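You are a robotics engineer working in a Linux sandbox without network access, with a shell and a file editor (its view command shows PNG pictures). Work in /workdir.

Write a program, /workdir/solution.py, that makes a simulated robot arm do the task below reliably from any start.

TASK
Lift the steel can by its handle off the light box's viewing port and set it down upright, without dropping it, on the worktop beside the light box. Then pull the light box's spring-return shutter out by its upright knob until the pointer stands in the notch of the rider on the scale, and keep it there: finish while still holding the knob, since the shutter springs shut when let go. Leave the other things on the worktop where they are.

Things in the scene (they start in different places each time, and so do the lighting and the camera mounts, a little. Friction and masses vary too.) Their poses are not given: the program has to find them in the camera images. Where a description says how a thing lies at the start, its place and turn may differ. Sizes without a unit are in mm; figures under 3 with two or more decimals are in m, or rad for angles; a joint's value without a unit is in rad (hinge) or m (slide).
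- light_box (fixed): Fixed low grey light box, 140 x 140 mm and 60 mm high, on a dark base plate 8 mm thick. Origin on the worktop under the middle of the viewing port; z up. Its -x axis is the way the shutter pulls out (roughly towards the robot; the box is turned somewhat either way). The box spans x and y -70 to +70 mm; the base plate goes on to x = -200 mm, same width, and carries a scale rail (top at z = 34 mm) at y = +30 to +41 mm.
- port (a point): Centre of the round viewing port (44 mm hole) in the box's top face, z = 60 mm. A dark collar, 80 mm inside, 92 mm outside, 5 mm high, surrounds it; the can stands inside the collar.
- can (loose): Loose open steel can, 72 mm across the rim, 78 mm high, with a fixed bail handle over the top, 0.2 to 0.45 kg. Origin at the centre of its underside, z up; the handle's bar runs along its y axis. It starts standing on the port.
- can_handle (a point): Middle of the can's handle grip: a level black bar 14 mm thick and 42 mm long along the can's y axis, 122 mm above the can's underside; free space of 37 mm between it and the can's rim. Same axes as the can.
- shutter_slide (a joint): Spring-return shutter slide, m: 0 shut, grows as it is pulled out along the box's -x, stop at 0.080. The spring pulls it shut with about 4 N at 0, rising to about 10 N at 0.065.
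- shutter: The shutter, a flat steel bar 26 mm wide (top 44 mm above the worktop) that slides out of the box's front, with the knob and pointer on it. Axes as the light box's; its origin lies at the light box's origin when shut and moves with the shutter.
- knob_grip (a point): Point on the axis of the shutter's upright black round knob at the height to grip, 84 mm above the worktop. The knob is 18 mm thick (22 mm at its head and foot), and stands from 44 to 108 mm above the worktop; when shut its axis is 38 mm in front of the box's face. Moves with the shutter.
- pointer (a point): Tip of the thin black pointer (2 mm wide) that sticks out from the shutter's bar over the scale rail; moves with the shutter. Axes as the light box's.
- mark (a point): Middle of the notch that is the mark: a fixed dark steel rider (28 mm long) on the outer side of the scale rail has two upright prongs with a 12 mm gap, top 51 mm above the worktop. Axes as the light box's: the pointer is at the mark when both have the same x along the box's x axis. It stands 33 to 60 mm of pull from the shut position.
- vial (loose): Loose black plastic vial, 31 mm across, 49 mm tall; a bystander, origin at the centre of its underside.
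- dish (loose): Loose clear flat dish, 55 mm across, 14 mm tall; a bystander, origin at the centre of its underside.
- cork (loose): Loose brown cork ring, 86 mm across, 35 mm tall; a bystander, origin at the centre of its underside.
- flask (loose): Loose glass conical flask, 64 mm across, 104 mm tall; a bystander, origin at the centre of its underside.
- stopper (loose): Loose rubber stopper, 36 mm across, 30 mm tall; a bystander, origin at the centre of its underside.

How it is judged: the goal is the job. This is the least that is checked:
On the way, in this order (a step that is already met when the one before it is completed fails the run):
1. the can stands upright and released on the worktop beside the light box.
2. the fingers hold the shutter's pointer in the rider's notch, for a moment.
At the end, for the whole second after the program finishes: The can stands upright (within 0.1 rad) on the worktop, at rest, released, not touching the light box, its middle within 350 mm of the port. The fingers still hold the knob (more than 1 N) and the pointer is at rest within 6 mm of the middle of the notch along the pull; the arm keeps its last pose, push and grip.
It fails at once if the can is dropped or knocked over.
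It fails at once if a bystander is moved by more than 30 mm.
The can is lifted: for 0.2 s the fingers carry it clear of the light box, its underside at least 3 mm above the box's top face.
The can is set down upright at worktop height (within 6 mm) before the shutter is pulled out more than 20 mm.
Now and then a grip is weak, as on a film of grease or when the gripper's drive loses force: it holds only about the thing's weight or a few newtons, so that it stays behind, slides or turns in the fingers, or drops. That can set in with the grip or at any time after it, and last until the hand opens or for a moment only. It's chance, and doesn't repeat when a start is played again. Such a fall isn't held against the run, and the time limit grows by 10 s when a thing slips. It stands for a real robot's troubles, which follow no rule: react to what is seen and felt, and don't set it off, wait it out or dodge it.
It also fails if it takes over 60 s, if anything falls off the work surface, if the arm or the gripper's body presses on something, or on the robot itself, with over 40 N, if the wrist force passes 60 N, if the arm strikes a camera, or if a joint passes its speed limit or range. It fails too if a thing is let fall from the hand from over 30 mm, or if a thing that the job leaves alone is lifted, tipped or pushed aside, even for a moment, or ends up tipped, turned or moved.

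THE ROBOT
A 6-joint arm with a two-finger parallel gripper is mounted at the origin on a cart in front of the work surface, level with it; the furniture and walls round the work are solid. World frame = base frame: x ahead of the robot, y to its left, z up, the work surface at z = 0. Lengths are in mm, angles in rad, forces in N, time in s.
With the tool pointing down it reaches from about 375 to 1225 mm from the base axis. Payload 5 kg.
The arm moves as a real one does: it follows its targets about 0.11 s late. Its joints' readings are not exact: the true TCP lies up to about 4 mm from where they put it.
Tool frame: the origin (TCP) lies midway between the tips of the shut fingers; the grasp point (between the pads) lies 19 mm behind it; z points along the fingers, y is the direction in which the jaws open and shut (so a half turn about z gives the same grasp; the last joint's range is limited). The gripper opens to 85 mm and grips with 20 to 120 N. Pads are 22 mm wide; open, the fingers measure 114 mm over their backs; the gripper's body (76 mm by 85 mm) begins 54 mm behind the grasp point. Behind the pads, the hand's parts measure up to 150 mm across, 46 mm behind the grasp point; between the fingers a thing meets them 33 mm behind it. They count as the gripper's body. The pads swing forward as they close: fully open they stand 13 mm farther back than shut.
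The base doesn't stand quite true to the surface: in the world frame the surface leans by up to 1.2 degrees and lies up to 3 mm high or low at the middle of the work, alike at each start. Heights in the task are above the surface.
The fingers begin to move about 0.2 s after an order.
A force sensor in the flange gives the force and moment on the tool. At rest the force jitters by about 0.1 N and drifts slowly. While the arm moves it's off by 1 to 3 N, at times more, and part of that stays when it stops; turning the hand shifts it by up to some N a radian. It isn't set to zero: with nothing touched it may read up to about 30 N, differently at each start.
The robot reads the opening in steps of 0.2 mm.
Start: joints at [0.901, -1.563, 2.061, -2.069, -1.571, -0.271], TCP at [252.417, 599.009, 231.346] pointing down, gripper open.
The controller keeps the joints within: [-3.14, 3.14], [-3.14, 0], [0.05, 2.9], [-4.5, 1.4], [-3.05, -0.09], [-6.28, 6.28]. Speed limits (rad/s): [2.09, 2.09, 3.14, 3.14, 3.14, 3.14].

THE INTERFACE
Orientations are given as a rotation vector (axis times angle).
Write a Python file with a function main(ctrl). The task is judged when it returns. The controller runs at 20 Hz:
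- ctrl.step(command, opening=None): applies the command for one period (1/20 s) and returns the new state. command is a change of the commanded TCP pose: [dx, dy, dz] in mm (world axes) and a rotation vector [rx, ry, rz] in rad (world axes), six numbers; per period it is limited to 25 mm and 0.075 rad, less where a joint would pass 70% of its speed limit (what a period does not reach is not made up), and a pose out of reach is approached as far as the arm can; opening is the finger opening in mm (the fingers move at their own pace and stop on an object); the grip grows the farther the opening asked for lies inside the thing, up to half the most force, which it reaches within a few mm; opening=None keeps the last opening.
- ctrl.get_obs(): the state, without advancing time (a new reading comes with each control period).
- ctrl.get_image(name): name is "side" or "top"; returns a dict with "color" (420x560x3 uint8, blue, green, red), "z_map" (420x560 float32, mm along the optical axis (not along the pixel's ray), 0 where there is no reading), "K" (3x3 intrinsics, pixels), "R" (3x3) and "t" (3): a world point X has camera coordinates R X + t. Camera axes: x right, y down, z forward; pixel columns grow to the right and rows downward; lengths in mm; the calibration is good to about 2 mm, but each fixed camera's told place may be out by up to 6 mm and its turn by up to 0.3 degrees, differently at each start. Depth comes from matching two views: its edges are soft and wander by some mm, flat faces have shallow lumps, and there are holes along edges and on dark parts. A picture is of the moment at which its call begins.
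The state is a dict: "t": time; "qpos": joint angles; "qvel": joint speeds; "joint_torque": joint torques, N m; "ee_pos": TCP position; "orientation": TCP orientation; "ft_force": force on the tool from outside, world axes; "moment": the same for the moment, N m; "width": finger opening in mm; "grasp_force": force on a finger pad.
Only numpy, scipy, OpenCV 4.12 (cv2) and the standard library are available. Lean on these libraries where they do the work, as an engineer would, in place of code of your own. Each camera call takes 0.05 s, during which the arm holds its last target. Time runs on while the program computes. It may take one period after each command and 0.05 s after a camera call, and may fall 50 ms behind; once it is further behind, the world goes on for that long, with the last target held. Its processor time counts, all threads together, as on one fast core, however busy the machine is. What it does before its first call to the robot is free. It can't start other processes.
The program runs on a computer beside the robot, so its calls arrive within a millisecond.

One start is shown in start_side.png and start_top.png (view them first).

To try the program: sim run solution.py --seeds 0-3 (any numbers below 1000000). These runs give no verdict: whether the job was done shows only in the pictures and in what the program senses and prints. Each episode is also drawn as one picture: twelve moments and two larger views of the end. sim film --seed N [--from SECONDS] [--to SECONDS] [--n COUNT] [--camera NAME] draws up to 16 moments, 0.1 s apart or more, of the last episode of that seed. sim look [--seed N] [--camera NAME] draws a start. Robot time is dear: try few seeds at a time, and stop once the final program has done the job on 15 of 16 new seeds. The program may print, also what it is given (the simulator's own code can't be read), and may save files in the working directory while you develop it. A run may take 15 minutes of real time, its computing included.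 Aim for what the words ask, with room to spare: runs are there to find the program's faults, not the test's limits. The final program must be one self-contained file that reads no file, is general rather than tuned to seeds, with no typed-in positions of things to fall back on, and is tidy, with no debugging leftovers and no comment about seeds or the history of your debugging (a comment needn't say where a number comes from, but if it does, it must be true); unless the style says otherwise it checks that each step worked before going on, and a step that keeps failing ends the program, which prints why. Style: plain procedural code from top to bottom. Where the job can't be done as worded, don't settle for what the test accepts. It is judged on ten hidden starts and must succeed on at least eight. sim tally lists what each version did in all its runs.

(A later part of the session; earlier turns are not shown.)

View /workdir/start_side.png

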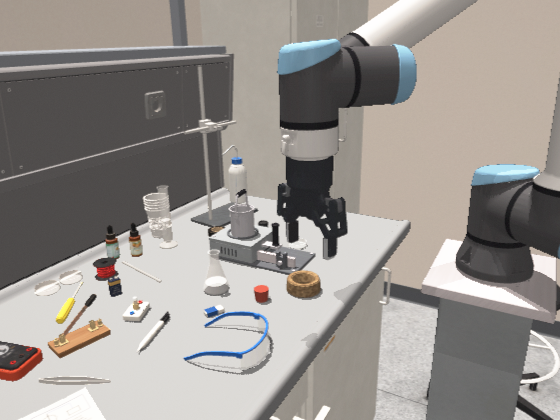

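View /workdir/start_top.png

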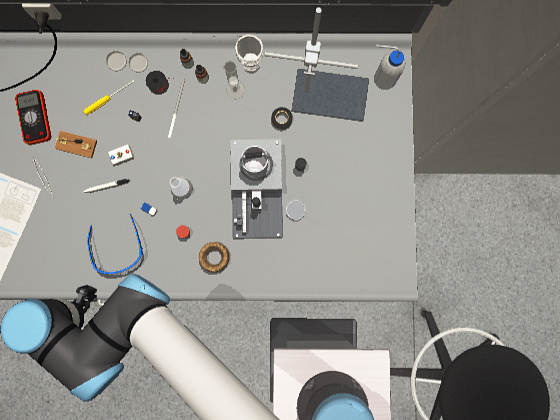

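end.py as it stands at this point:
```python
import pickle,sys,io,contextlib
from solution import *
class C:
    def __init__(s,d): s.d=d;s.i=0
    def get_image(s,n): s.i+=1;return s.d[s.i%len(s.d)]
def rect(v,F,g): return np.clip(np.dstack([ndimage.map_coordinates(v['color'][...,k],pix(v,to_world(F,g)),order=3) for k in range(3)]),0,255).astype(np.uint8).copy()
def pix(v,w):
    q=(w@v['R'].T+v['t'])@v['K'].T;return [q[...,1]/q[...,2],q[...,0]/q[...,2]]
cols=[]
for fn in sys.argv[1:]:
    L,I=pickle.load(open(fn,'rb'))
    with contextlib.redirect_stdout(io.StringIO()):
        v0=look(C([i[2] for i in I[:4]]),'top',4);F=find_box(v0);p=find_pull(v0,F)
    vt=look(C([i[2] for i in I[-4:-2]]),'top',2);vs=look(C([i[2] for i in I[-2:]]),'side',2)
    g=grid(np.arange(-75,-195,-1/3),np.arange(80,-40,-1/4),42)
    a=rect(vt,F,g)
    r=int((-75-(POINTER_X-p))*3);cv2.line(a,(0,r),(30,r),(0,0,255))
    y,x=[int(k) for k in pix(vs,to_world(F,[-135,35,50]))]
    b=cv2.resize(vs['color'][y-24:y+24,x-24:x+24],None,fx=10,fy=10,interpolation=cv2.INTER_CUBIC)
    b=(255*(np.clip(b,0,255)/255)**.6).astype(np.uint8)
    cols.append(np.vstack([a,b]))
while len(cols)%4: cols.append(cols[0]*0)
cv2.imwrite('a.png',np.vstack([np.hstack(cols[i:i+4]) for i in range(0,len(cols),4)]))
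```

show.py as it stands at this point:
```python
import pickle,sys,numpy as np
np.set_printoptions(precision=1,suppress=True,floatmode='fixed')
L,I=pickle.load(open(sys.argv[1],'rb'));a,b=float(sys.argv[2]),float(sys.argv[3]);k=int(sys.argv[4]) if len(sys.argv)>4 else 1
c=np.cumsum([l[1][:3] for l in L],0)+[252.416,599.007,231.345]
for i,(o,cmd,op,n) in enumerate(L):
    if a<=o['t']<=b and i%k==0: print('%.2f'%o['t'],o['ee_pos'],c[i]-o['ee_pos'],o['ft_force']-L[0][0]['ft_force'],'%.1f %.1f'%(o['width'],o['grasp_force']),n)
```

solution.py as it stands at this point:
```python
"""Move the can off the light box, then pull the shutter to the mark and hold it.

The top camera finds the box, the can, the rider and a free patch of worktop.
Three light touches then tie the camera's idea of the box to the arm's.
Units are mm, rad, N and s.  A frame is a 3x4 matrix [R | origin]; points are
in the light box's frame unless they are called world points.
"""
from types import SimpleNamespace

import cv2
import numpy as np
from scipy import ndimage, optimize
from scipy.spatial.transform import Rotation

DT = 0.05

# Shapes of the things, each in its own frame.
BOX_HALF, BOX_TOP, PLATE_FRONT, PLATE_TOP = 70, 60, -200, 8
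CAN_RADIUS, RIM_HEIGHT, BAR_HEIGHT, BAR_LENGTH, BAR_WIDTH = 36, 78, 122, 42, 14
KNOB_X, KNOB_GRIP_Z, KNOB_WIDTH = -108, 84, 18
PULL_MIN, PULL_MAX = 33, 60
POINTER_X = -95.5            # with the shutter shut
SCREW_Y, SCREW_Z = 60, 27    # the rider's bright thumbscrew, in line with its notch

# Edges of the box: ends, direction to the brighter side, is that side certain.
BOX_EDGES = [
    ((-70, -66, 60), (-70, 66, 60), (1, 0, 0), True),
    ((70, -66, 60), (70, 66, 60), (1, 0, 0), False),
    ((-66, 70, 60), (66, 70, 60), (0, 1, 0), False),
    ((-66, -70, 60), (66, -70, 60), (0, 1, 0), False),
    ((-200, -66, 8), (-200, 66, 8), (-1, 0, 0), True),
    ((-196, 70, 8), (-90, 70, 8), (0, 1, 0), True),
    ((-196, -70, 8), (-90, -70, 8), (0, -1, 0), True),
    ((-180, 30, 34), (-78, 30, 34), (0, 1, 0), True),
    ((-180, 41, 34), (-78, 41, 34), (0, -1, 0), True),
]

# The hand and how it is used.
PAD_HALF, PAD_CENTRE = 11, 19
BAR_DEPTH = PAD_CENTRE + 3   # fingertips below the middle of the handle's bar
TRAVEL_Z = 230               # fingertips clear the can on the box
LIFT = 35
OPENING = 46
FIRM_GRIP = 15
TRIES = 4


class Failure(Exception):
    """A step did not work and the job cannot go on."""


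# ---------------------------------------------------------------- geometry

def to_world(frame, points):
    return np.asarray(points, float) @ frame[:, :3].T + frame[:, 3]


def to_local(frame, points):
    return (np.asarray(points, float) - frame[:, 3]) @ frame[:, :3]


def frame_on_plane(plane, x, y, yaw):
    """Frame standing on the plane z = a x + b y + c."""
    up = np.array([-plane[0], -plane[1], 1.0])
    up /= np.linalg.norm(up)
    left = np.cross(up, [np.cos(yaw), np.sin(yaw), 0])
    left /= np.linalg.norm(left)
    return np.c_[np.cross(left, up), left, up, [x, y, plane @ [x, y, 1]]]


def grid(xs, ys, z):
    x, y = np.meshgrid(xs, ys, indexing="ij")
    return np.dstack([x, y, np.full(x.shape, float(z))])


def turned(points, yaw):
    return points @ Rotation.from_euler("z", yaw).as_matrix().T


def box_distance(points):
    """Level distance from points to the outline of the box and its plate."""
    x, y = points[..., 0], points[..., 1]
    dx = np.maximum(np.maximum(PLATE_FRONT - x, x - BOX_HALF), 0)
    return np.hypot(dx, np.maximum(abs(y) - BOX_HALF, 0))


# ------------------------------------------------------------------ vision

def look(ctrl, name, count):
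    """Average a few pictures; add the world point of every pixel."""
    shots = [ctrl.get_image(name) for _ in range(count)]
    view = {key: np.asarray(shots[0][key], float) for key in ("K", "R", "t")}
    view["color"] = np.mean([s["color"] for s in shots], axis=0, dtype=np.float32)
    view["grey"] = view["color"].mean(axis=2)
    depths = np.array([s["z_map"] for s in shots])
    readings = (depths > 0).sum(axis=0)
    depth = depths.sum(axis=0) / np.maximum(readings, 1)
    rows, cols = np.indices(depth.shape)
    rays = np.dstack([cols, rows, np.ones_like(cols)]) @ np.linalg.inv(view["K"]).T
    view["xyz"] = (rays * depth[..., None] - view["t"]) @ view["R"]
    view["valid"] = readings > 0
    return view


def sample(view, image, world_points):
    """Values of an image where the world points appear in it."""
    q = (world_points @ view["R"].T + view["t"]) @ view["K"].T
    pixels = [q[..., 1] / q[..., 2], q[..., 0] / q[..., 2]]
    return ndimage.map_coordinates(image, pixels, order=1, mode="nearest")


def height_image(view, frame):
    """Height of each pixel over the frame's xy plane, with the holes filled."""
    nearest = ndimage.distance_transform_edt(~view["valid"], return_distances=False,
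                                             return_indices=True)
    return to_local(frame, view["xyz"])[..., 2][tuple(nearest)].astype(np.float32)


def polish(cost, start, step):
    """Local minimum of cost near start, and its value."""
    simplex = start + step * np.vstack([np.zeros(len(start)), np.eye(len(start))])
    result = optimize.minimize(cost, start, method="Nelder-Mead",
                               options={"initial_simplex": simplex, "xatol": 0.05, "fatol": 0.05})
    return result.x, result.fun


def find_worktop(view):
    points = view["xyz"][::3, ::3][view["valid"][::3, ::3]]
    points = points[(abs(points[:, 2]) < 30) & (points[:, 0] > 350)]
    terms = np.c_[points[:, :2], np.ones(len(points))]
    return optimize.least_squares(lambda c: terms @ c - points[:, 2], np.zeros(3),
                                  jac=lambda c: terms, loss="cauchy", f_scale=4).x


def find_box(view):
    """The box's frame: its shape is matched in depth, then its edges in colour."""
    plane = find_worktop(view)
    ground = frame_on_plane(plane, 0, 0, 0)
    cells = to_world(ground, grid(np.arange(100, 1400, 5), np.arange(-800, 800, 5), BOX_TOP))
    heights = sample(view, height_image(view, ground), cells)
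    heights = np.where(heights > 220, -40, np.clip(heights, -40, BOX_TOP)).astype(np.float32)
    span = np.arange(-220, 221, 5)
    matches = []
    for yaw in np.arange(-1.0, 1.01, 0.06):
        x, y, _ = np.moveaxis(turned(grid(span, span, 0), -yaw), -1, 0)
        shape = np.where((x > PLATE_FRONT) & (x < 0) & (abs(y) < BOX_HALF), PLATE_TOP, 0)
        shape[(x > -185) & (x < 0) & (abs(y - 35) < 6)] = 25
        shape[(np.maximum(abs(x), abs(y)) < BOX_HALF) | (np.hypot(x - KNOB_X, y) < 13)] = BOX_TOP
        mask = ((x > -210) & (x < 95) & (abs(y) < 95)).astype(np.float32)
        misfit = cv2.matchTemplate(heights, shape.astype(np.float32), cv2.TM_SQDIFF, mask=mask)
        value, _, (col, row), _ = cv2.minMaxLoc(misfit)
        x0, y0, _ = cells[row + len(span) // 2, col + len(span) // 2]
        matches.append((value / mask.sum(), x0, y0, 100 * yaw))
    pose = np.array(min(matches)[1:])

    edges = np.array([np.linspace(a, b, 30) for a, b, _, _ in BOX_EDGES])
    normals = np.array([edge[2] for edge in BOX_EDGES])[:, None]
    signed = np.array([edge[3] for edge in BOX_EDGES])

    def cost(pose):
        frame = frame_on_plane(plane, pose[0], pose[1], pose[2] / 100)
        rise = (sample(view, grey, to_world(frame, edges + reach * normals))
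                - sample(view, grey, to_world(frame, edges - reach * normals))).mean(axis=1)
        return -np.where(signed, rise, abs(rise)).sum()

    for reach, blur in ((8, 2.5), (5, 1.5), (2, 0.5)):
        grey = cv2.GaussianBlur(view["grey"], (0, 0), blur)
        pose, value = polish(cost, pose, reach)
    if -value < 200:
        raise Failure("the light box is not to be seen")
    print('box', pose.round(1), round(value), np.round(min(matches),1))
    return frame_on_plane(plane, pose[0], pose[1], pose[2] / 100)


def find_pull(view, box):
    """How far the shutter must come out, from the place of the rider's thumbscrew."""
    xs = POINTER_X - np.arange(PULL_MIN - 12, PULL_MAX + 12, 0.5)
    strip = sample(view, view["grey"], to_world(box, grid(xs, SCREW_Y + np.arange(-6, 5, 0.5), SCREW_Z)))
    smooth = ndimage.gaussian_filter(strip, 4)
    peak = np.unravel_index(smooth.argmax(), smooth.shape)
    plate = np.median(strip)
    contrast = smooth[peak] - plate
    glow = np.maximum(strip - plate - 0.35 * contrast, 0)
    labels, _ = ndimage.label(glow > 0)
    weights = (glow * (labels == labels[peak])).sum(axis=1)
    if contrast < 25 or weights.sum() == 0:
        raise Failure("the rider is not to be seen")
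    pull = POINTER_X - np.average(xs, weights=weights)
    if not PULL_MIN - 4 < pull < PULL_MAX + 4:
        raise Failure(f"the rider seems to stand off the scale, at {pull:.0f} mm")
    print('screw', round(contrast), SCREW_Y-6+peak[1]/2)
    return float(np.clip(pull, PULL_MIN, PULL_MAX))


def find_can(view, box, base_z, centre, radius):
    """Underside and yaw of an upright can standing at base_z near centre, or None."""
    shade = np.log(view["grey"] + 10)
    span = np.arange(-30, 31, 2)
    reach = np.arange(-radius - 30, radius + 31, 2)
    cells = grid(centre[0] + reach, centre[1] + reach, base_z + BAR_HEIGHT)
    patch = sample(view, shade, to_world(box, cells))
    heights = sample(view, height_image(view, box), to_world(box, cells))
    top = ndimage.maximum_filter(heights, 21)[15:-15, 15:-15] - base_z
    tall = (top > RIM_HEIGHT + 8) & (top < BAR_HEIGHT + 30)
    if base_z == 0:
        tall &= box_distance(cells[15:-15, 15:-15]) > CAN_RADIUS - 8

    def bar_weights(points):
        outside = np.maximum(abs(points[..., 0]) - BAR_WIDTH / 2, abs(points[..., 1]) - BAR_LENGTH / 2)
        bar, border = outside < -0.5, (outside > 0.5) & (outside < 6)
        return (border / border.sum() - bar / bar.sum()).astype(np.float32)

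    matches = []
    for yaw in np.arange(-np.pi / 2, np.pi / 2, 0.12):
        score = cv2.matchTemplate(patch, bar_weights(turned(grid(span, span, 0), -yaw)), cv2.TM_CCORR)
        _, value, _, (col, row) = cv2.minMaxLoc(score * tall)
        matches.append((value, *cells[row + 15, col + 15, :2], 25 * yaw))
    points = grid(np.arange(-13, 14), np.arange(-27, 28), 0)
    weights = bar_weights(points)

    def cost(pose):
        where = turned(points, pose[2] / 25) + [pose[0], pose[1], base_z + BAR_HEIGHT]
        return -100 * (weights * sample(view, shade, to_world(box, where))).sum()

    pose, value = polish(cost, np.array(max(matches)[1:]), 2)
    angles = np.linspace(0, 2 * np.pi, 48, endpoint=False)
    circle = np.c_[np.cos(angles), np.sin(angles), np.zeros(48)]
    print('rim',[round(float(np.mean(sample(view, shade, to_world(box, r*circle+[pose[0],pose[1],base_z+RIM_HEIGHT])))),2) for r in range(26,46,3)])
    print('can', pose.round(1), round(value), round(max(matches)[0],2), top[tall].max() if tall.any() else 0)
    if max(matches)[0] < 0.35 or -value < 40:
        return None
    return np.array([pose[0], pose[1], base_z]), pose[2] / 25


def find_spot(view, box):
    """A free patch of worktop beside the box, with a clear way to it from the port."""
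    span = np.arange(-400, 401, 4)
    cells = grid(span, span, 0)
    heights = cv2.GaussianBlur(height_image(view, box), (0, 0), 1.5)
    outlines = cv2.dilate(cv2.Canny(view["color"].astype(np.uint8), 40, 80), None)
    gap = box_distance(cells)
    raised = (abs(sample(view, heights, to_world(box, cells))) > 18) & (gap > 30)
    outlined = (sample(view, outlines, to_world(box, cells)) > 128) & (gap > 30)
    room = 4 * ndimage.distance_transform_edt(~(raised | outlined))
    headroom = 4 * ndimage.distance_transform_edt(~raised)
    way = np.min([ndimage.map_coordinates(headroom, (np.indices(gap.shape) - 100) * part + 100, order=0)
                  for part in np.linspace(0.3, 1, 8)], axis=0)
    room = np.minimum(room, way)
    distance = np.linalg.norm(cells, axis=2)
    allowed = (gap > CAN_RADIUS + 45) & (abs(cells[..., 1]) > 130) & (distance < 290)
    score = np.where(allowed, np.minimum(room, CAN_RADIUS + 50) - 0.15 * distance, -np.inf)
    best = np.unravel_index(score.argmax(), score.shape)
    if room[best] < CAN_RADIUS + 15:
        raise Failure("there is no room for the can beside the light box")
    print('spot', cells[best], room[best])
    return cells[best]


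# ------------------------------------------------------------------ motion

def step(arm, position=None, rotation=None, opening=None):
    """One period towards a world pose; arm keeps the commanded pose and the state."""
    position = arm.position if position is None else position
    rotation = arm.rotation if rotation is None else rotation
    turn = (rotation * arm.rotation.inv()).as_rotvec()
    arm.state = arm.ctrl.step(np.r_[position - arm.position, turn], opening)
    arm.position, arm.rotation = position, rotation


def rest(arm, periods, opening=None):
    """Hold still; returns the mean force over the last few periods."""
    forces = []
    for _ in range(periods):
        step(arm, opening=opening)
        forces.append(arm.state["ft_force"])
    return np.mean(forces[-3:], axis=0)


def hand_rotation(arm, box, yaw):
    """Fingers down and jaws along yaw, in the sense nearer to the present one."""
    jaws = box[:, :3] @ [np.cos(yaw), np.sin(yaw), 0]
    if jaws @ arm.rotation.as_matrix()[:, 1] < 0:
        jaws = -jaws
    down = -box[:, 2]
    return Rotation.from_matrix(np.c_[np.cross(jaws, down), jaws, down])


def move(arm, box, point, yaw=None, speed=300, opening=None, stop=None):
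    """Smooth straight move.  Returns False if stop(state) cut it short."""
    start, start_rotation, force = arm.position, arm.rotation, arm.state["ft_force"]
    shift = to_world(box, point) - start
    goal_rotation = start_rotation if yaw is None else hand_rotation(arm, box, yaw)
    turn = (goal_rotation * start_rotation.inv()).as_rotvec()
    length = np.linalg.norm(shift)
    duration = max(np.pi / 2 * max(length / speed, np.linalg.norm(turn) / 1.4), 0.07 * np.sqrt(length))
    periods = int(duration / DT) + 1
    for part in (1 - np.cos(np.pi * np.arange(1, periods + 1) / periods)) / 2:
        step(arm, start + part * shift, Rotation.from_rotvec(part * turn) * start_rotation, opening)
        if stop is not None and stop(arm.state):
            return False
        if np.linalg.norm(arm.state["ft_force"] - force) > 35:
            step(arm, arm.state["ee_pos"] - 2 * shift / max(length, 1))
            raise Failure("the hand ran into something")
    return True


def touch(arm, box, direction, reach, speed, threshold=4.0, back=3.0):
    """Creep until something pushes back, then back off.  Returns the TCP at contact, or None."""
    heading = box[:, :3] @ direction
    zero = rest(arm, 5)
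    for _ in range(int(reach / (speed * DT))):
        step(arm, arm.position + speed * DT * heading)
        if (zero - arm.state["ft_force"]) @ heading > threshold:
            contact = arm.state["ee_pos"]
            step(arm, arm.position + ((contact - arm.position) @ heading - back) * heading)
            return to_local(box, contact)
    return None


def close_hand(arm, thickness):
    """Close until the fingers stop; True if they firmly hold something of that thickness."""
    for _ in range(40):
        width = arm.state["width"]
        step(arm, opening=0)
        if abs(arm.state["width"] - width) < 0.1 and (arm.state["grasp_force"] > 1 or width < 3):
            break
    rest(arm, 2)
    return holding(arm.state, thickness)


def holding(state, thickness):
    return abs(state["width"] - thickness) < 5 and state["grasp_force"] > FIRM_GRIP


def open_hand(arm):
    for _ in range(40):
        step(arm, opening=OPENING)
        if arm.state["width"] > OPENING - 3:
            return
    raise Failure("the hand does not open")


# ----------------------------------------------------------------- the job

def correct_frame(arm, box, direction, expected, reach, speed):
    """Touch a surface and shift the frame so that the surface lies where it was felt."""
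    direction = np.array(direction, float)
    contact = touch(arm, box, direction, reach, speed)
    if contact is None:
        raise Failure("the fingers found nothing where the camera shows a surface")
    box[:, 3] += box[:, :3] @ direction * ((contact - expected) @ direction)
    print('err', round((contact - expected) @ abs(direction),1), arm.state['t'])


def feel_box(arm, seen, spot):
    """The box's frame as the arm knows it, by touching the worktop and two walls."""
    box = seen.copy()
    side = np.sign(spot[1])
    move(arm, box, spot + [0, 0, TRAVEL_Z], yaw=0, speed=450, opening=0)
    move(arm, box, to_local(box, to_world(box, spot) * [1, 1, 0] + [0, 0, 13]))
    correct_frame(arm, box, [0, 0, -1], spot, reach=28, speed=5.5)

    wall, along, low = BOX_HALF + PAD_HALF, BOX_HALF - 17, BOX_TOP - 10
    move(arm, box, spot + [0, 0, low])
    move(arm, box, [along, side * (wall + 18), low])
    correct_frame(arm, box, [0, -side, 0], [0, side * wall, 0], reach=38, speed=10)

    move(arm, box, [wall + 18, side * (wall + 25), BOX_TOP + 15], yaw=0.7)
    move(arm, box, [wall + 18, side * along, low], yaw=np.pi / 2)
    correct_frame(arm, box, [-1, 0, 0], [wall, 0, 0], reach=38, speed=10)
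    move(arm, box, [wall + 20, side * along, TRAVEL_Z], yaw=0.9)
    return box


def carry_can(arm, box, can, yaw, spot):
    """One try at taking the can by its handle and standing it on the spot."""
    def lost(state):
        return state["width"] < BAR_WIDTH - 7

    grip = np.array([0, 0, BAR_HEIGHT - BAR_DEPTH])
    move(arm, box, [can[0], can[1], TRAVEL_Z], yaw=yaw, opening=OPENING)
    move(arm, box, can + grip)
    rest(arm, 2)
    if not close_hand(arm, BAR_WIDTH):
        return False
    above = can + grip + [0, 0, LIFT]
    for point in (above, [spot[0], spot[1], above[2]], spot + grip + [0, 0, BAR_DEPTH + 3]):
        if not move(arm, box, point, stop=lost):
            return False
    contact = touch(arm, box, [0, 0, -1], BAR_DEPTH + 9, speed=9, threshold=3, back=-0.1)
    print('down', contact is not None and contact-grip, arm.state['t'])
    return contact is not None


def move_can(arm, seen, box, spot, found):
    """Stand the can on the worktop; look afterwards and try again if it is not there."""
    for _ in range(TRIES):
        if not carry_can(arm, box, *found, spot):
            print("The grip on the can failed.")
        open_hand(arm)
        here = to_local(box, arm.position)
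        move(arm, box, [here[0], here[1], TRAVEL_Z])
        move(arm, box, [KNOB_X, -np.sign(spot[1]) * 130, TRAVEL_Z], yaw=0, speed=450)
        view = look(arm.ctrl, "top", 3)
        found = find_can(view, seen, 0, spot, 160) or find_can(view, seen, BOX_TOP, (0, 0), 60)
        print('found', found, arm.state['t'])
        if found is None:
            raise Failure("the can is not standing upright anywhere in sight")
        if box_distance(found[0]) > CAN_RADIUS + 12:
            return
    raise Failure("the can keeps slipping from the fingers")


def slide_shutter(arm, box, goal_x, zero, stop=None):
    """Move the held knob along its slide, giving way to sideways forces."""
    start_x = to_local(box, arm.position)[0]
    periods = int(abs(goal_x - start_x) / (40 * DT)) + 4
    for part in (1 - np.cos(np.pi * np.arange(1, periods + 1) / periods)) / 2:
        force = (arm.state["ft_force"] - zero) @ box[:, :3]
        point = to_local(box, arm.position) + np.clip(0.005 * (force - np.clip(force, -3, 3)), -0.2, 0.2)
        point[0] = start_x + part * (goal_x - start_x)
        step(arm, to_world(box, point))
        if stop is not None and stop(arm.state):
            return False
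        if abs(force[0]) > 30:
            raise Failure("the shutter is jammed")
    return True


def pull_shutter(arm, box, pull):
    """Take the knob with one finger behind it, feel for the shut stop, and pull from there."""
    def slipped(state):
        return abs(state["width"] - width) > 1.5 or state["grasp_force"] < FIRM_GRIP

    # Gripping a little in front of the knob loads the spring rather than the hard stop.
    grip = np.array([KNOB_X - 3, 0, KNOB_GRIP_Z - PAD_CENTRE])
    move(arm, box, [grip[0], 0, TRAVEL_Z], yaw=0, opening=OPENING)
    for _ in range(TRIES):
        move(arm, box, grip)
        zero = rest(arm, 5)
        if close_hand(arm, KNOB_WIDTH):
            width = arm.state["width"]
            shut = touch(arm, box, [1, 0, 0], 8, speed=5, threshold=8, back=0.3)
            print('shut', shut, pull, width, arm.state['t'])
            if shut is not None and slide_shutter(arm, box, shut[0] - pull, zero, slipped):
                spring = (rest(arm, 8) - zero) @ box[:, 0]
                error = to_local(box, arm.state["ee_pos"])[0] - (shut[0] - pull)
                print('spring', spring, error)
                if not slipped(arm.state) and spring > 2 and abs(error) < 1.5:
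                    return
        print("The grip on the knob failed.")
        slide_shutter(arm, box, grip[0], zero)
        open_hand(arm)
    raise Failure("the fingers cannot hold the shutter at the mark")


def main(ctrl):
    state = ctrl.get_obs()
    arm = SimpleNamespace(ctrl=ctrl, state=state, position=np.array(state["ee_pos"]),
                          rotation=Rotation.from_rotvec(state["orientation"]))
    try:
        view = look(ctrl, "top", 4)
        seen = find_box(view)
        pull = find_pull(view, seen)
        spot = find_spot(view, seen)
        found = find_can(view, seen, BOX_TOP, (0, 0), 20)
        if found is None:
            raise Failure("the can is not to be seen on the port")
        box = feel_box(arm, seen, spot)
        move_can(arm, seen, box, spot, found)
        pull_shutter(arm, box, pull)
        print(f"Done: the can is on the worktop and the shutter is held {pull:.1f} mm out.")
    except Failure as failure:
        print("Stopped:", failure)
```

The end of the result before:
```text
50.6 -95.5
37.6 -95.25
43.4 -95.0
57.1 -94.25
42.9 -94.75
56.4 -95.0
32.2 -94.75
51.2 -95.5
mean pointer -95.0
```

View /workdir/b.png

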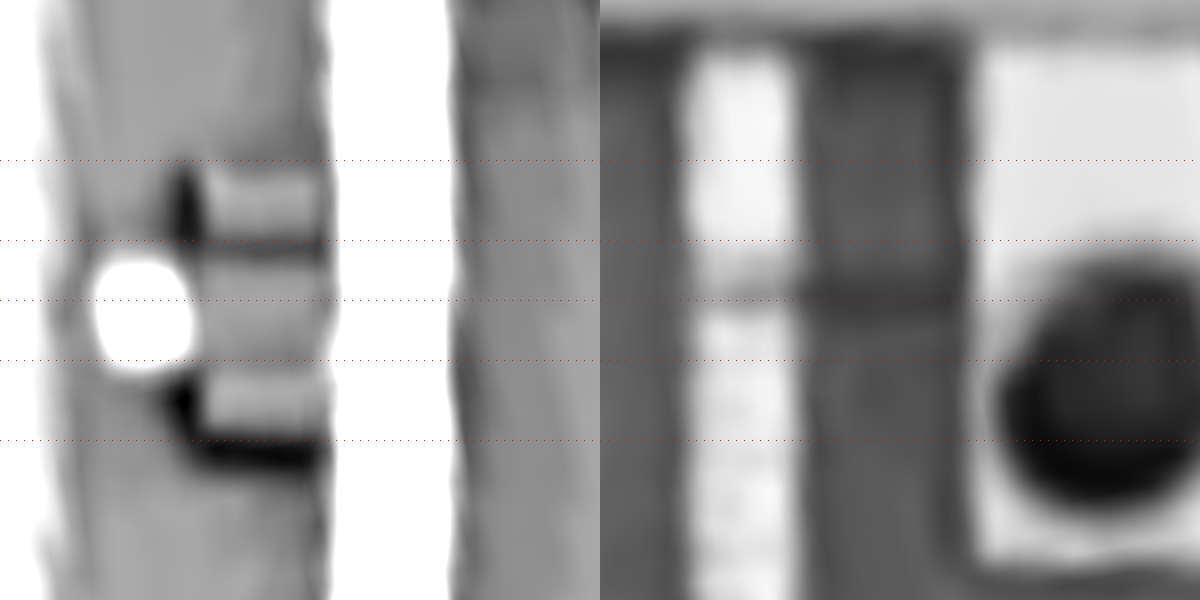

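```bash
cd /workdir; python3 - <<'E'
import re
s=open('solution.py').read()
s=re.sub(r"\n *print\('.*","",s)
s=s.replace("POINTER_X = -95.5            #","POINTER_X = -95              #").replace("SCREW_Y, SCREW_Z = 60, 27","SCREW_Y, SCREW_Z = 60, 30")
a=s.index("    pose, value = polish(cost, np.array(max(matches)[1:]), 2)");b=s.index("def find_spot")
s=s[:a]+'''    if max(matches)[0] < 0.3:
        return None
    (x, y, yaw), _ = polish(cost, np.array(max(matches)[1:]), 2)

    # An upright can shows its bright rim squarely under the bar.
    angles = np.linspace(0, 2 * np.pi, 48, endpoint=False)
    circle = np.c_[np.cos(angles), np.sin(angles), np.zeros(48)]
    centres = grid(x + np.arange(-4, 5, 2), y + np.arange(-4, 5, 2), base_z + RIM_HEIGHT)[:, :, None]
    inner, rim, outer = (sample(view, shade, to_world(box, centres + r * circle)).mean(axis=2)
                         for r in (CAN_RADIUS - 7, CAN_RADIUS - 2, CAN_RADIUS + 3))
    if (rim - (inner + outer) / 2).max() < 0.1:
        return None
    return np.array([x, y, base_z]), yaw / 25


'''+s[b:]
s=s.replace('''threshold=4.0, back=3.0):
    """Creep until something pushes back, then back off.  Returns the TCP at contact, or None."""''','''threshold=4.0, back=3.0, stop=None):
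    """Creep until something pushes back, then back off.  Returns the TCP at contact, or None."""''')
s=s.replace('''        step(arm, arm.position + speed * DT * heading)
''','''        step(arm, arm.position + speed * DT * heading)
        if stop is not None and stop(arm.state):
            return None
''')
s=s.replace('''    return holding(arm.state, thickness)


def holding(state, thickness):
    return abs(state["width"] - thickness) < 5 and state["grasp_force"] > FIRM_GRIP
''','''    return abs(arm.state["width"] - thickness) < 5 and arm.state["grasp_force"] > FIRM_GRIP
''')
a=s.index("def carry_can");b=s.index("def move_can")
s=s[:a]+'''def carry_can(arm, box, can, yaw, spot):
    """One try at taking the can by its handle and standing it on the spot."""
    def lost(state):
        return state["width"] < BAR_WIDTH / 2

    def slipping(state):
        return lost(state) or abs(state["grasp_force"] - squeeze) > 0.08 * squeeze

    def set_down(ground):
        """Lower slowly: a bar that has slid in the pads makes the can land early."""
        reach = to_local(box, arm.position)[2] - (ground + grip[2]) + 4
        return touch(arm, box, [0, 0, -1], reach, speed=9, threshold=3, back=0, stop=lost) is not None

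    grip = np.array([0, 0, BAR_HEIGHT - BAR_DEPTH])
    move(arm, box, [can[0], can[1], TRAVEL_Z], yaw=yaw, opening=OPENING)
    move(arm, box, can + grip)
    rest(arm, 2)
    if not close_hand(arm, BAR_WIDTH):
        return False
    squeeze = arm.state["grasp_force"]
    above = can + grip + [0, 0, LIFT]
    move(arm, box, above, stop=slipping)
    rest(arm, 2)
    if slipping(arm.state):
        set_down(can[2])
        return False
    return (move(arm, box, [spot[0], spot[1], above[2]], stop=lost)
            and move(arm, box, spot + grip + [0, 0, BAR_DEPTH + 3], stop=lost)
            and set_down(0))


'''+s[b:]
s=s.replace('''        found = find_can(view, seen, 0, spot, 160) or find_can(view, seen, BOX_TOP, (0, 0), 60)
''','''        found = (find_can(view, seen, 0, spot, 20) or find_can(view, seen, BOX_TOP, (0, 0), 70)
                 or find_can(view, seen, 0, spot, 140))
''')
a=s.index("def pull_shutter");b=s.index("def main")
s=s[:a]+'''def pull_knob(arm, box, pull, zero):
    """One try with the knob in hand: feel for the shut stop, pull from there and check."""
    def slipped(state):
        return abs(state["width"] - width) > 1.5 or state["grasp_force"] < FIRM_GRIP

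    def shortfall():
        return to_local(box, arm.state["ee_pos"])[0] - goal_x

    width = arm.state["width"]
    shut = touch(arm, box, [1, 0, 0], 8, speed=5, threshold=8, back=0.3, stop=slipped)
    if shut is None:
        return False
    goal_x = shut[0] - pull
    if not slide_shutter(arm, box, goal_x, zero, slipped):
        return False
    rest(arm, 5)
    slide_shutter(arm, box, goal_x - shortfall(), zero, slipped)  # the arm yields to the spring
    spring = (rest(arm, 8) - zero) @ box[:, 0]
    return not slipped(arm.state) and spring > 2 and abs(shortfall()) < 1.5


def pull_shutter(arm, box, pull):
    """Hold the shutter at the mark; after a failed grip, ease it shut and take it again."""
    # Gripping a little in front of the knob loads the spring rather than the hard stop.
    grip = np.array([KNOB_X - 3, 0, KNOB_GRIP_Z - PAD_CENTRE])
    move(arm, box, [grip[0], 0, TRAVEL_Z], yaw=0, opening=OPENING)
    for _ in range(TRIES):
        move(arm, box, grip)
        zero = rest(arm, 5)
        if close_hand(arm, KNOB_WIDTH) and pull_knob(arm, box, pull, zero):
            return
        print("The grip on the knob failed.")
        slide_shutter(arm, box, grip[0], zero)
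        open_hand(arm)
    raise Failure("the fingers cannot hold the shutter at the mark")


'''+s[b:]
s=s.replace("LIFT = 35\nOPENING = 46\nFIRM_GRIP = 15\n","LIFT = 35                    # clears the collar even with the bar at the fingertips\nOPENING = 46\nFIRM_GRIP = 15               # least force on a pad that counts as holding\n")
open('solution.py','w').write(s)
E
cat > inj.txt <<'E'
# fault injection: hand lets go as the first lift starts; drive eases off in mid pull
_step=_Log.step
def _inj(s,cmd,opening=None):
    import sys
    f=sys._getframe(2); n=f.f_code.co_name; p=f.f_back.f_code.co_name
    if n=='move' and p=='carry_can' and s.L[-1][0]['grasp_force']>30 and not hasattr(s,'a'):
        s.a=1; s.c.step(np.zeros(6),17); [s.c.step(np.zeros(6)) for _ in range(6)]
    if n=='slide_shutter':
        s.k=getattr(s,'k',0)+1
        if s.k==14: opening=24
    o=s.c.step(cmd,opening); s.L.append((dict(o),np.array(cmd),opening,n+'<'+p)); return o
_Log.step=_inj
E
cat solution.py wrap.txt inj.txt > dev_inj.py; sim run dev_inj.py --seeds 5; cat solution.py wrap.txt > dev.py; sim run dev.py --seeds 6-9
```

```text
seed 5: ran (41.78 s, 0.78 s of it while the program computed)
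  peaks (forces smoothed over 0.04 s; joint_speed as a share of its limit): {'wrist_N': 18.17, 'joint_speed': 0.46}
  printed:
    The grip on the can failed.
    The grip on the knob failed.
    Done: the can is on the worktop and the shutter is held 57.1 mm out.
    data/run_92244816.pkl
seed 5 drawn, picture: /workdir/pics/film_15_5.png
1 run
seed 6: ran (32.55 s, 1.0 s of it while the program computed)
  peaks (forces smoothed over 0.04 s; joint_speed as a share of its limit): {'wrist_N': 14.11, 'joint_speed': 0.46}
  printed:
    Done: the can is on the worktop and the shutter is held 33.0 mm out.
    data/run_92245577.pkl
seed 7: ran (33.19 s, 0.89 s of it while the program computed)
  peaks (forces smoothed over 0.04 s; joint_speed as a share of its limit): {'wrist_N': 17.53, 'joint_speed': 0.46}
  printed:
    Done: the can is on the worktop and the shutter is held 51.7 mm out.
    data/run_92245606.pkl
seed 8: ran (31.4 s, 0.45 s of it while the program computed)
  peaks (forces smoothed over 0.04 s; joint_speed as a share of its limit): {'wrist_N': 19.1, 'joint_speed': 0.46}
  printed:
    Done: the can is on the worktop and the shutter is held 36.8 mm out.
    data/run_92245656.pkl
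seed 9: ran (33.25 s, 0.85 s of it while the program computed)
  peaks (forces smoothed over 0.04 s; joint_speed as a share of its limit): {'wrist_N': 19.03, 'joint_speed': 0.46}
  printed:
    Done: the can is on the worktop and the shutter is held 40.3 mm out.
    data/run_92245696.pkl
seed 6 drawn, picture: /workdir/pics/film_19_6.png
seed 7 drawn, picture: /workdir/pics/film_19_7.png
seed 8 drawn, picture: /workdir/pics/film_19_8.png
seed 9 drawn, picture: /workdir/pics/film_19_9.png
4 run
```

```bash
cd /workdir; python3 end.py data/run_92245{577,606,656,696}.pkl;  python3 show.py data/run_92244816.pkl 17 42 4 | cut -c1-130
cat > marg.py <<'E'
import pickle,sys,numpy as np
for fn in sys.argv[1:]:
    L,I=pickle.load(open(fn,'rb'))
    g=[l[0]['grasp_force'] for l in L if 'carry_can' in l[3] and l[3].startswith('move') and l[0]['grasp_force']>5]
    # noise during touches
    out=[];seg=[]
    for i,l in enumerate(L):
        if l[3].startswith('touch'): seg.append(i)
        elif seg:
            z=np.mean([L[j][0]['ft_force'] for j in range(seg[0]-3,seg[0])],0);h=L[seg[0]][1][:3];h=h/np.linalg.norm(h)
            r=[(z-L[j][0]['ft_force'])@h for j in seg[:-4]];out.append(round(float(max(r)),1));seg=[]
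    print(fn,round(min(g),1),round(max(g),1),out)
E
python3 marg.py data/run_92245*.pkl data/run_922427*.pkl
```

View /workdir/a.png

```text
17.38 [616.9 157.2 160.7] [-0.0  0.0  0.1] [-0.5 -0.8  0.3] 17.1 0.0 rest<touch
17.58 [616.9 157.2 160.8] [ 0.0 -0.0  0.0] [-0.5 -0.9 -0.1] 17.1 0.0 rest<touch
17.78 [616.9 157.3 159.9] [-0.0  0.0 -0.9] [-0.4 -0.9 -0.5] 17.1 0.0 touch<set_down
17.98 [616.9 157.3 158.1] [ 0.0  0.0 -0.9] [-0.0 -0.7 -0.4] 17.1 0.0 touch<set_down
18.18 [616.9 157.3 156.4] [ 0.0  0.0 -0.5] [-0.6 -1.2  0.3] 17.1 0.0 open_hand<move_can
18.38 [616.9 157.3 155.9] [0.0 0.0 0.0] [-0.6 -1.2  0.4] 22.9 0.0 open_hand<move_can
18.58 [616.9 157.3 155.9] [ 0.0 -0.0  1.0] [-0.5 -1.2  0.2] 46.0 0.0 move<move_can
18.78 [616.6 157.1 165.6] [ 0.2 -0.1 14.1] [-0.0 -1.1 -1.6] 46.0 0.0 move<move_can
18.98 [616.9 156.9 196.5] [-0.0 -0.2 17.3] [-0.2 -0.7 -0.7] 46.0 0.0 move<move_can
19.18 [617.2 156.7 224.2] [-0.3 -0.1  5.5] [-1.0  0.0  0.5] 46.0 0.0 move<move_can
19.38 [612.4 152.3 229.7] [-9.6 -8.9 -0.1] [ 1.1 -0.2  0.4] 46.0 0.0 move<move_can
19.58 [586.7 128.1 229.6] [-19.6 -18.0  -0.3] [ 0.3 -0.1 -0.7] 46.0 0.0 move<move_can
19.78 [547.1  91.0 229.3] [-20.6 -18.8  -0.4] [ 0.8 -0.1 -0.6] 46.0 0.0 move<move_can
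19.98 [511.9  58.3 228.9] [-11.9 -10.9  -0.2] [-0.6 -2.1  0.3] 46.0 0.0 move<move_can
20.42 [496.8  44.5 228.7] [3.2 2.9 0.0] [-0.8 -1.7 -0.3] 46.0 0.0 move<carry_can
20.62 [511.2  57.6 228.9] [15.5 14.4  0.1] [-1.5 -1.9 -0.5] 46.0 0.0 move<carry_can
20.82 [546.1  89.7 229.4] [21.3 20.2 -0.1] [-1.4 -3.0 -2.1] 46.0 0.0 move<carry_can
21.02 [586.0 126.8 229.7] [17.2 16.3 -0.1] [-0.4 -0.8  1.9] 46.0 0.0 move<carry_can
21.22 [612.3 151.4 229.7] [5.0 4.8 0.0] [ 1.8 -0.7  0.6] 46.0 0.0 move<carry_can
21.42 [617.5 156.3 224.2] [ -0.2   0.2 -12.0] [-0.2 -0.6  2.1] 46.0 0.0 move<carry_can
21.62 [617.6 156.6 195.3] [ -0.2   0.2 -18.0] [-1.2 -1.1  1.1] 46.0 0.0 move<carry_can
21.82 [617.2 156.9 166.0] [ 0.1  0.1 -6.2] [ 0.7 -0.8 -0.7] 46.0 0.0 move<carry_can
22.02 [617.3 156.9 159.8] [ 0.1  0.0 -0.0] [-0.1 -1.2  0.4] 46.0 0.0 close_hand<carry_can
22.22 [617.4 156.9 159.7] [ 0.0 -0.0  0.0] [-0.3 -1.1  0.2] 32.6 0.0 close_hand<carry_can
22.42 [617.3 156.9 159.7] [0.0 0.0 0.0] [-0.3 -1.3  0.1] 12.2 58.4 close_hand<carry_can
22.62 [617.2 156.9 160.1] [ 0.2 -0.0  3.8] [-0.6 -1.0 -2.4] 12.2 58.3 move<carry_can
22.82 [617.1 156.8 173.9] [ 0.3 -0.1 12.1] [-0.8 -1.0 -3.0] 12.2 58.3 move<carry_can
23.02 [617.5 156.6 192.4] [-0.1 -0.0  2.4] [-0.2 -0.9 -1.6] 12.2 58.3 rest<carry_can
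23.22 [618.2 158.6 194.6] [3.5 7.0 0.2] [-1.6 -2.3 -1.8] 12.2 58.3 move<carry_can
23.42 [629.2 181.2 194.8] [ 9.8 20.4  0.4] [-0.3 -2.5 -2.2] 12.2 58.3 move<carry_can
23.62 [650.3 224.8 195.3] [12.1 25.5  0.3] [-2.9 -1.9 -2.3] 12.2 58.3 move<carry_can
23.82 [672.7 271.3 195.7] [ 9.4 19.8  0.3] [-0.4 -0.3 -3.7] 12.2 58.3 move<carry_can
24.02 [687.0 301.3 195.9] [2.8 5.7 0.2] [-0.6 -0.6 -1.4] 12.2 58.3 move<carry_can
24.22 [689.9 307.0 190.5] [ -0.1   0.1 -11.8] [-1.3 -0.9 -0.5] 12.2 58.3 move<carry_can
24.42 [689.9 307.4 161.5] [ -0.1   0.1 -17.9] [ 0.6 -1.3 -1.4] 12.2 58.3 move<carry_can
24.62 [689.5 307.5 132.0] [ 0.4  0.1 -5.8] [-0.4 -1.5 -3.5] 12.2 58.3 move<carry_can
24.82 [689.5 307.6 125.9] [0.3 0.1 0.2] [ 0.0 -1.2 -1.9] 12.2 58.3 rest<touch
25.02 [689.7 307.7 125.5] [ 0.1  0.0 -0.7] [-0.2 -1.1 -1.5] 12.2 58.3 touch<set_down
25.22 [689.7 307.7 123.7] [ 0.2  0.0 -0.7] [ 0.2 -1.6 -1.8] 12.2 58.3 touch<set_down
25.42 [689.7 307.7 121.9] [ 0.2  0.0 -0.7] [-0.8 -1.0 -1.5] 12.2 58.3 touch<set_down
25.62 [689.7 307.7 120.1] [ 0.2  0.0 -0.7] [-0.8 -1.0 -1.4] 12.2 58.3 touch<set_down
25.82 [689.7 307.7 118.3] [ 0.2  0.0 -0.7] [-0.9 -1.2 -1.7] 12.2 58.3 touch<set_down
26.02 [689.7 307.7 116.5] [ 0.2  0.0 -0.7] [-0.2 -1.0 -1.9] 12.2 58.3 touch<set_down
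26.22 [689.7 307.8 114.7] [ 0.2  0.0 -0.7] [-0.2 -0.8 -1.5] 12.2 58.3 touch<set_down
26.42 [689.7 307.8 112.9] [ 0.2  0.0 -0.7] [ 0.2 -0.9 -2.0] 12.2 58.3 touch<set_down
26.62 [689.7 307.8 111.1] [ 0.2  0.0 -0.7] [-0.3 -0.8 -1.8] 12.2 58.3 touch<set_down
26.82 [689.7 307.8 109.3] [ 0.2  0.0 -0.7] [-1.2 -0.9 -1.3] 12.2 58.3 touch<set_down
27.02 [689.7 307.8 107.5] [ 0.2  0.0 -0.7] [-0.1 -0.7 -2.0] 12.2 58.3 touch<set_down
27.22 [689.7 307.8 105.8] [ 0.2  0.0 -0.7] [-0.4 -0.9 -1.6] 12.2 58.3 touch<set_down
27.42 [689.7 307.9 104.0] [ 0.2  0.0 -0.7] [-0.6 -1.3 -1.7] 12.2 58.3 touch<set_down
27.62 [689.7 307.9 102.2] [ 0.2  0.0 -0.7] [-0.6 -1.5 -1.7] 12.2 58.3 touch<set_down
27.82 [690.1 308.0 100.9] [-0.3 -0.0  0.1] [-2.6 -1.8  8.6] 12.2 59.4 touch<set_down
28.02 [689.9 307.9 101.0] [-0.0 -0.0 -0.0] [-0.1 -1.1  0.1] 12.2 58.5 open_hand<move_can
28.22 [689.8 307.9 101.0] [ 0.0 -0.0 -0.0] [-0.8 -1.2  0.3] 40.4 0.0 open_hand<move_can
28.42 [689.6 307.8 103.2] [ 0.2 -0.0  8.8] [-0.1 -1.3 -0.9] 46.0 0.0 move<move_can
28.62 [689.6 307.6 129.9] [ 0.2 -0.1 23.5] [-1.7 -1.7 -1.6] 46.0 0.0 move<move_can
28.82 [690.0 307.2 177.6] [-0.2 -0.3 24.6] [-2.0 -1.0  1.0] 46.0 0.0 move<move_can
29.02 [690.2 306.9 218.7] [-0.4 -0.2 11.2] [-0.3 -0.8  0.6] 46.0 0.0 move<move_can
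29.22 [688.6 304.9 231.0] [-5.1 -6.7  0.0] [0.8 0.2 0.2] 46.0 0.0 move<move_can
29.42 [672.4 282.8 231.0] [-15.1 -20.3  -0.2] [ 0.4 -0.8 -0.9] 46.0 0.0 move<move_can
29.62 [638.4 236.3 230.7] [-22.2 -29.5  -0.5] [0.3 0.1 0.5] 46.0 0.0 move<move_can
29.82 [594.1 175.8 230.3] [-24.2 -31.9  -0.6] [-1.1 -0.6 -0.8] 46.0 0.0 move<move_can
30.02 [549.5 115.3 229.7] [-20.6 -27.1  -0.6] [-0.7 -1.3  0.5] 46.0 0.0 move<move_can
30.22 [514.9  68.7 229.1] [-12.2 -16.2  -0.3] [-1.2 -0.8  0.4] 46.0 0.0 move<move_can
30.68 [496.4  44.1 228.7] [ 0.1  1.2 -0.0] [ 0.3 -0.6  0.1] 46.0 0.0 move<pull_shutter
30.88 [497.5  56.0 228.8] [ 1.3 16.8  0.2] [-0.1 -2.8  0.4] 46.0 0.0 move<pull_shutter
31.07 [501.0  95.7 229.2] [ 2.0 25.7  0.2] [-0.3 -1.5  0.3] 46.0 0.0 move<pull_shutter
31.27 [505.0 143.1 229.6] [ 1.5 19.5  0.1] [-0.6 -1.4 -0.5] 46.0 0.0 move<pull_shutter
31.48 [507.1 170.5 229.9] [ 0.3  3.1 -1.3] [ 0.7  0.2 -0.2] 46.0 0.0 move<pull_shutter
31.68 [507.7 173.7 218.0] [ -0.3   0.2 -17.6] [ 0.1 -1.0  0.8] 46.0 0.0 move<pull_shutter
31.88 [508.0 174.1 175.9] [ -0.5   0.2 -28.5] [ 0.0 -0.6  1.4] 46.0 0.0 move<pull_shutter
32.08 [507.8 174.6 120.4] [ -0.3   0.2 -26.1] [-0.2 -1.0 -0.5] 46.0 0.0 move<pull_shutter
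32.27 [507.3 175.0  77.6] [  0.2   0.1 -11.5] [ 0.6 -0.5 -1.6] 46.0 0.0 move<pull_shutter
32.48 [507.2 175.1  65.1] [ 0.3  0.0 -0.2] [-0.6 -0.8  0.5] 46.0 0.0 rest<pull_shutter
32.67 [507.4 175.1  64.9] [0.0 0.0 0.0] [-0.5 -1.0  1.0] 46.0 0.0 close_hand<pull_shutter
32.88 [507.5 175.1  64.9] [ 0.0 -0.0  0.0] [-0.6 -0.9  0.5] 32.6 0.0 close_hand<pull_shutter
33.08 [507.9 175.1  65.2] [-0.5  0.0 -0.3] [ 2.9 -1.1  1.3] 18.6 59.8 rest<close_hand
33.27 [507.9 175.1  65.2] [-0.5  0.0 -0.3] [ 3.0 -0.9  1.2] 18.6 59.8 rest<touch
33.48 [508.0 175.0  65.2] [-0.1  0.0 -0.3] [ 3.0 -1.2  1.6] 18.6 59.8 touch<pull_knob
33.67 [508.9 174.9  65.2] [ 0.0  0.0 -0.3] [ 2.4 -2.8  1.1] 18.6 59.8 touch<pull_knob
33.88 [509.5 174.8  65.1] [ 0.4  0.0 -0.2] [-8.8 -3.1 12.9] 18.6 59.1 touch<pull_knob
34.08 [509.3 174.9  65.2] [-1.3  0.1 -0.2] [ 4.0 -1.9  0.0] 18.6 60.0 slide_shutter<pull_knob
34.27 [506.2 175.3  65.2] [-3.4  0.3 -0.2] [ 4.9  0.5 -2.0] 18.6 60.1 slide_shutter<pull_knob
34.48 [499.4 176.1  65.2] [-5.1  0.4 -0.2] [ 5.7  2.2 -2.8] 18.6 60.2 slide_shutter<pull_knob
34.67 [489.8 177.3  65.3] [-6.0  0.4 -0.3] [ 7.0  5.8 -4.5] 18.6 60.3 slide_shutter<pull_knob
34.88 [479.0 178.5  65.2] [-3.3  0.2 -0.3] [ 6.8  3.6 -3.4] 24.0 3.5 slide_shutter<pull_shutter
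35.08 [477.9 178.6  65.2] [ 2.3 -0.4 -0.3] [ 5.9  2.8 -3.3] 24.0 3.1 slide_shutter<pull_shutter
35.27 [484.6 177.9  65.2] [ 4.3 -0.6 -0.2] [ 4.9  0.7 -2.8] 24.0 2.6 slide_shutter<pull_shutter
35.48 [494.2 176.7  65.1] [ 4.6 -0.5 -0.2] [ 4.2 -0.7 -1.8] 24.0 2.2 slide_shutter<pull_shutter
35.67 [502.8 175.7  65.1] [ 2.9 -0.3 -0.2] [ 2.7 -2.5 -1.4] 24.0 1.8 slide_shutter<pull_shutter
35.88 [507.3 175.2  65.1] [ 0.2  0.1 -0.2] [ 2.6 -2.7 -1.4] 24.0 1.7 open_hand<pull_shutter
36.08 [507.6 175.2  65.0] [-0.1  0.1 -0.1] [-0.3 -0.3 -0.2] 30.0 0.0 open_hand<pull_shutter
36.27 [507.5 175.2  64.9] [-0.0 -0.1 -0.0] [-0.3 -0.1 -0.1] 46.0 0.0 rest<pull_shutter
36.48 [507.5 175.1  64.9] [ 0.0 -0.0  0.0] [-0.2 -0.4  0.2] 46.0 0.0 rest<pull_shutter
36.67 [507.5 175.1  64.9] [0.0 0.0 0.0] [-0.2 -0.3  0.1] 46.0 0.0 close_hand<pull_shutter
36.88 [507.8 175.1  65.1] [-0.3  0.0 -0.2] [ 2.9 -1.1  4.2] 18.6 60.7 close_hand<pull_shutter
37.08 [507.9 175.1  65.2] [-0.5  0.0 -0.3] [ 3.1 -0.9  0.5] 18.6 59.8 rest<touch
37.27 [507.9 175.1  65.2] [-0.5  0.0 -0.3] [ 2.9 -0.9  0.6] 18.6 59.8 rest<touch
37.48 [508.4 175.0  65.2] [ 0.0 -0.0 -0.3] [ 2.8 -1.3  0.8] 18.6 59.8 touch<pull_knob
37.67 [509.4 174.9  65.2] [ 0.1  0.0 -0.3] [ 0.7 -1.7  1.8] 18.6 59.7 touch<pull_knob
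37.88 [509.5 174.9  65.0] [-0.4  0.0 -0.1] [-7.8 -2.2 12.1] 18.6 59.0 slide_shutter<pull_knob
38.08 [508.3 175.1  65.2] [-2.4  0.2 -0.2] [ 4.6  0.8 -2.0] 18.6 60.1 slide_shutter<pull_knob
38.27 [503.2 175.7  65.2] [-4.3  0.3 -0.2] [ 5.2  1.5 -2.2] 18.6 60.2 slide_shutter<pull_knob
38.48 [494.8 176.7  65.3] [-5.6  0.4 -0.3] [ 6.8  4.6 -3.4] 18.6 60.3 slide_shutter<pull_knob
38.67 [484.5 178.0  65.3] [-6.2  0.3 -0.3] [ 7.7  8.1 -4.0] 18.6 60.4 slide_shutter<pull_knob
38.88 [473.6 179.4  65.3] [-5.9  0.2 -0.4] [ 9.2  9.5 -4.7] 18.6 60.4 slide_shutter<pull_knob
39.08 [464.0 180.7  65.3] [-4.8  0.1 -0.4] [10.2 10.7 -4.7] 18.6 60.5 slide_shutter<pull_knob
39.27 [457.1 181.6  65.3] [-3.1 -0.1 -0.5] [10.5  9.9 -4.6] 18.6 60.5 slide_shutter<pull_knob
39.48 [454.0 182.1  65.3] [-1.1 -0.3 -0.5] [10.1  8.9 -4.2] 18.6 60.5 rest<pull_knob
39.67 [453.7 182.1  65.3] [-0.8 -0.4 -0.5] [10.3  8.6 -4.4] 18.6 60.5 rest<pull_knob
39.88 [453.3 182.2  65.3] [-1.2 -0.2 -0.5] [10.2  7.5 -4.0] 18.6 60.4 slide_shutter<pull_knob
40.08 [452.9 182.2  65.3] [-0.9 -0.3 -0.5] [10.1  6.5 -3.5] 18.6 60.4 rest<pull_knob
40.27 [452.9 182.2  65.3] [-0.9 -0.3 -0.5] [10.1  6.6 -3.6] 18.6 60.4 rest<pull_knob
data/run_92245577.pkl 58.2 58.2 [0.7, 1.0, 1.2, 0.9, 1.0]
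data/run_92245606.pkl 58.2 58.2 [0.8, 1.1, 0.9, 0.3, 1.1]
data/run_92245656.pkl 58.2 58.3 [0.8, 1.0, 0.9, 0.6, 1.0]
data/run_92245696.pkl 58.3 58.4 [1.0, 0.5, 1.1, 0.7, 1.1]
data/run_92242738.pkl 58.3 58.3 [0.6, 0.4, 1.1, 0.5, 0.5]
data/run_92242740.pkl 58.3 58.3 [1.1, 0.6, 0.8, 0.4, 1.0]
data/run_92242747.pkl 58.3 58.4 [1.0, 0.4, 0.8, 0.9, 0.7]
```

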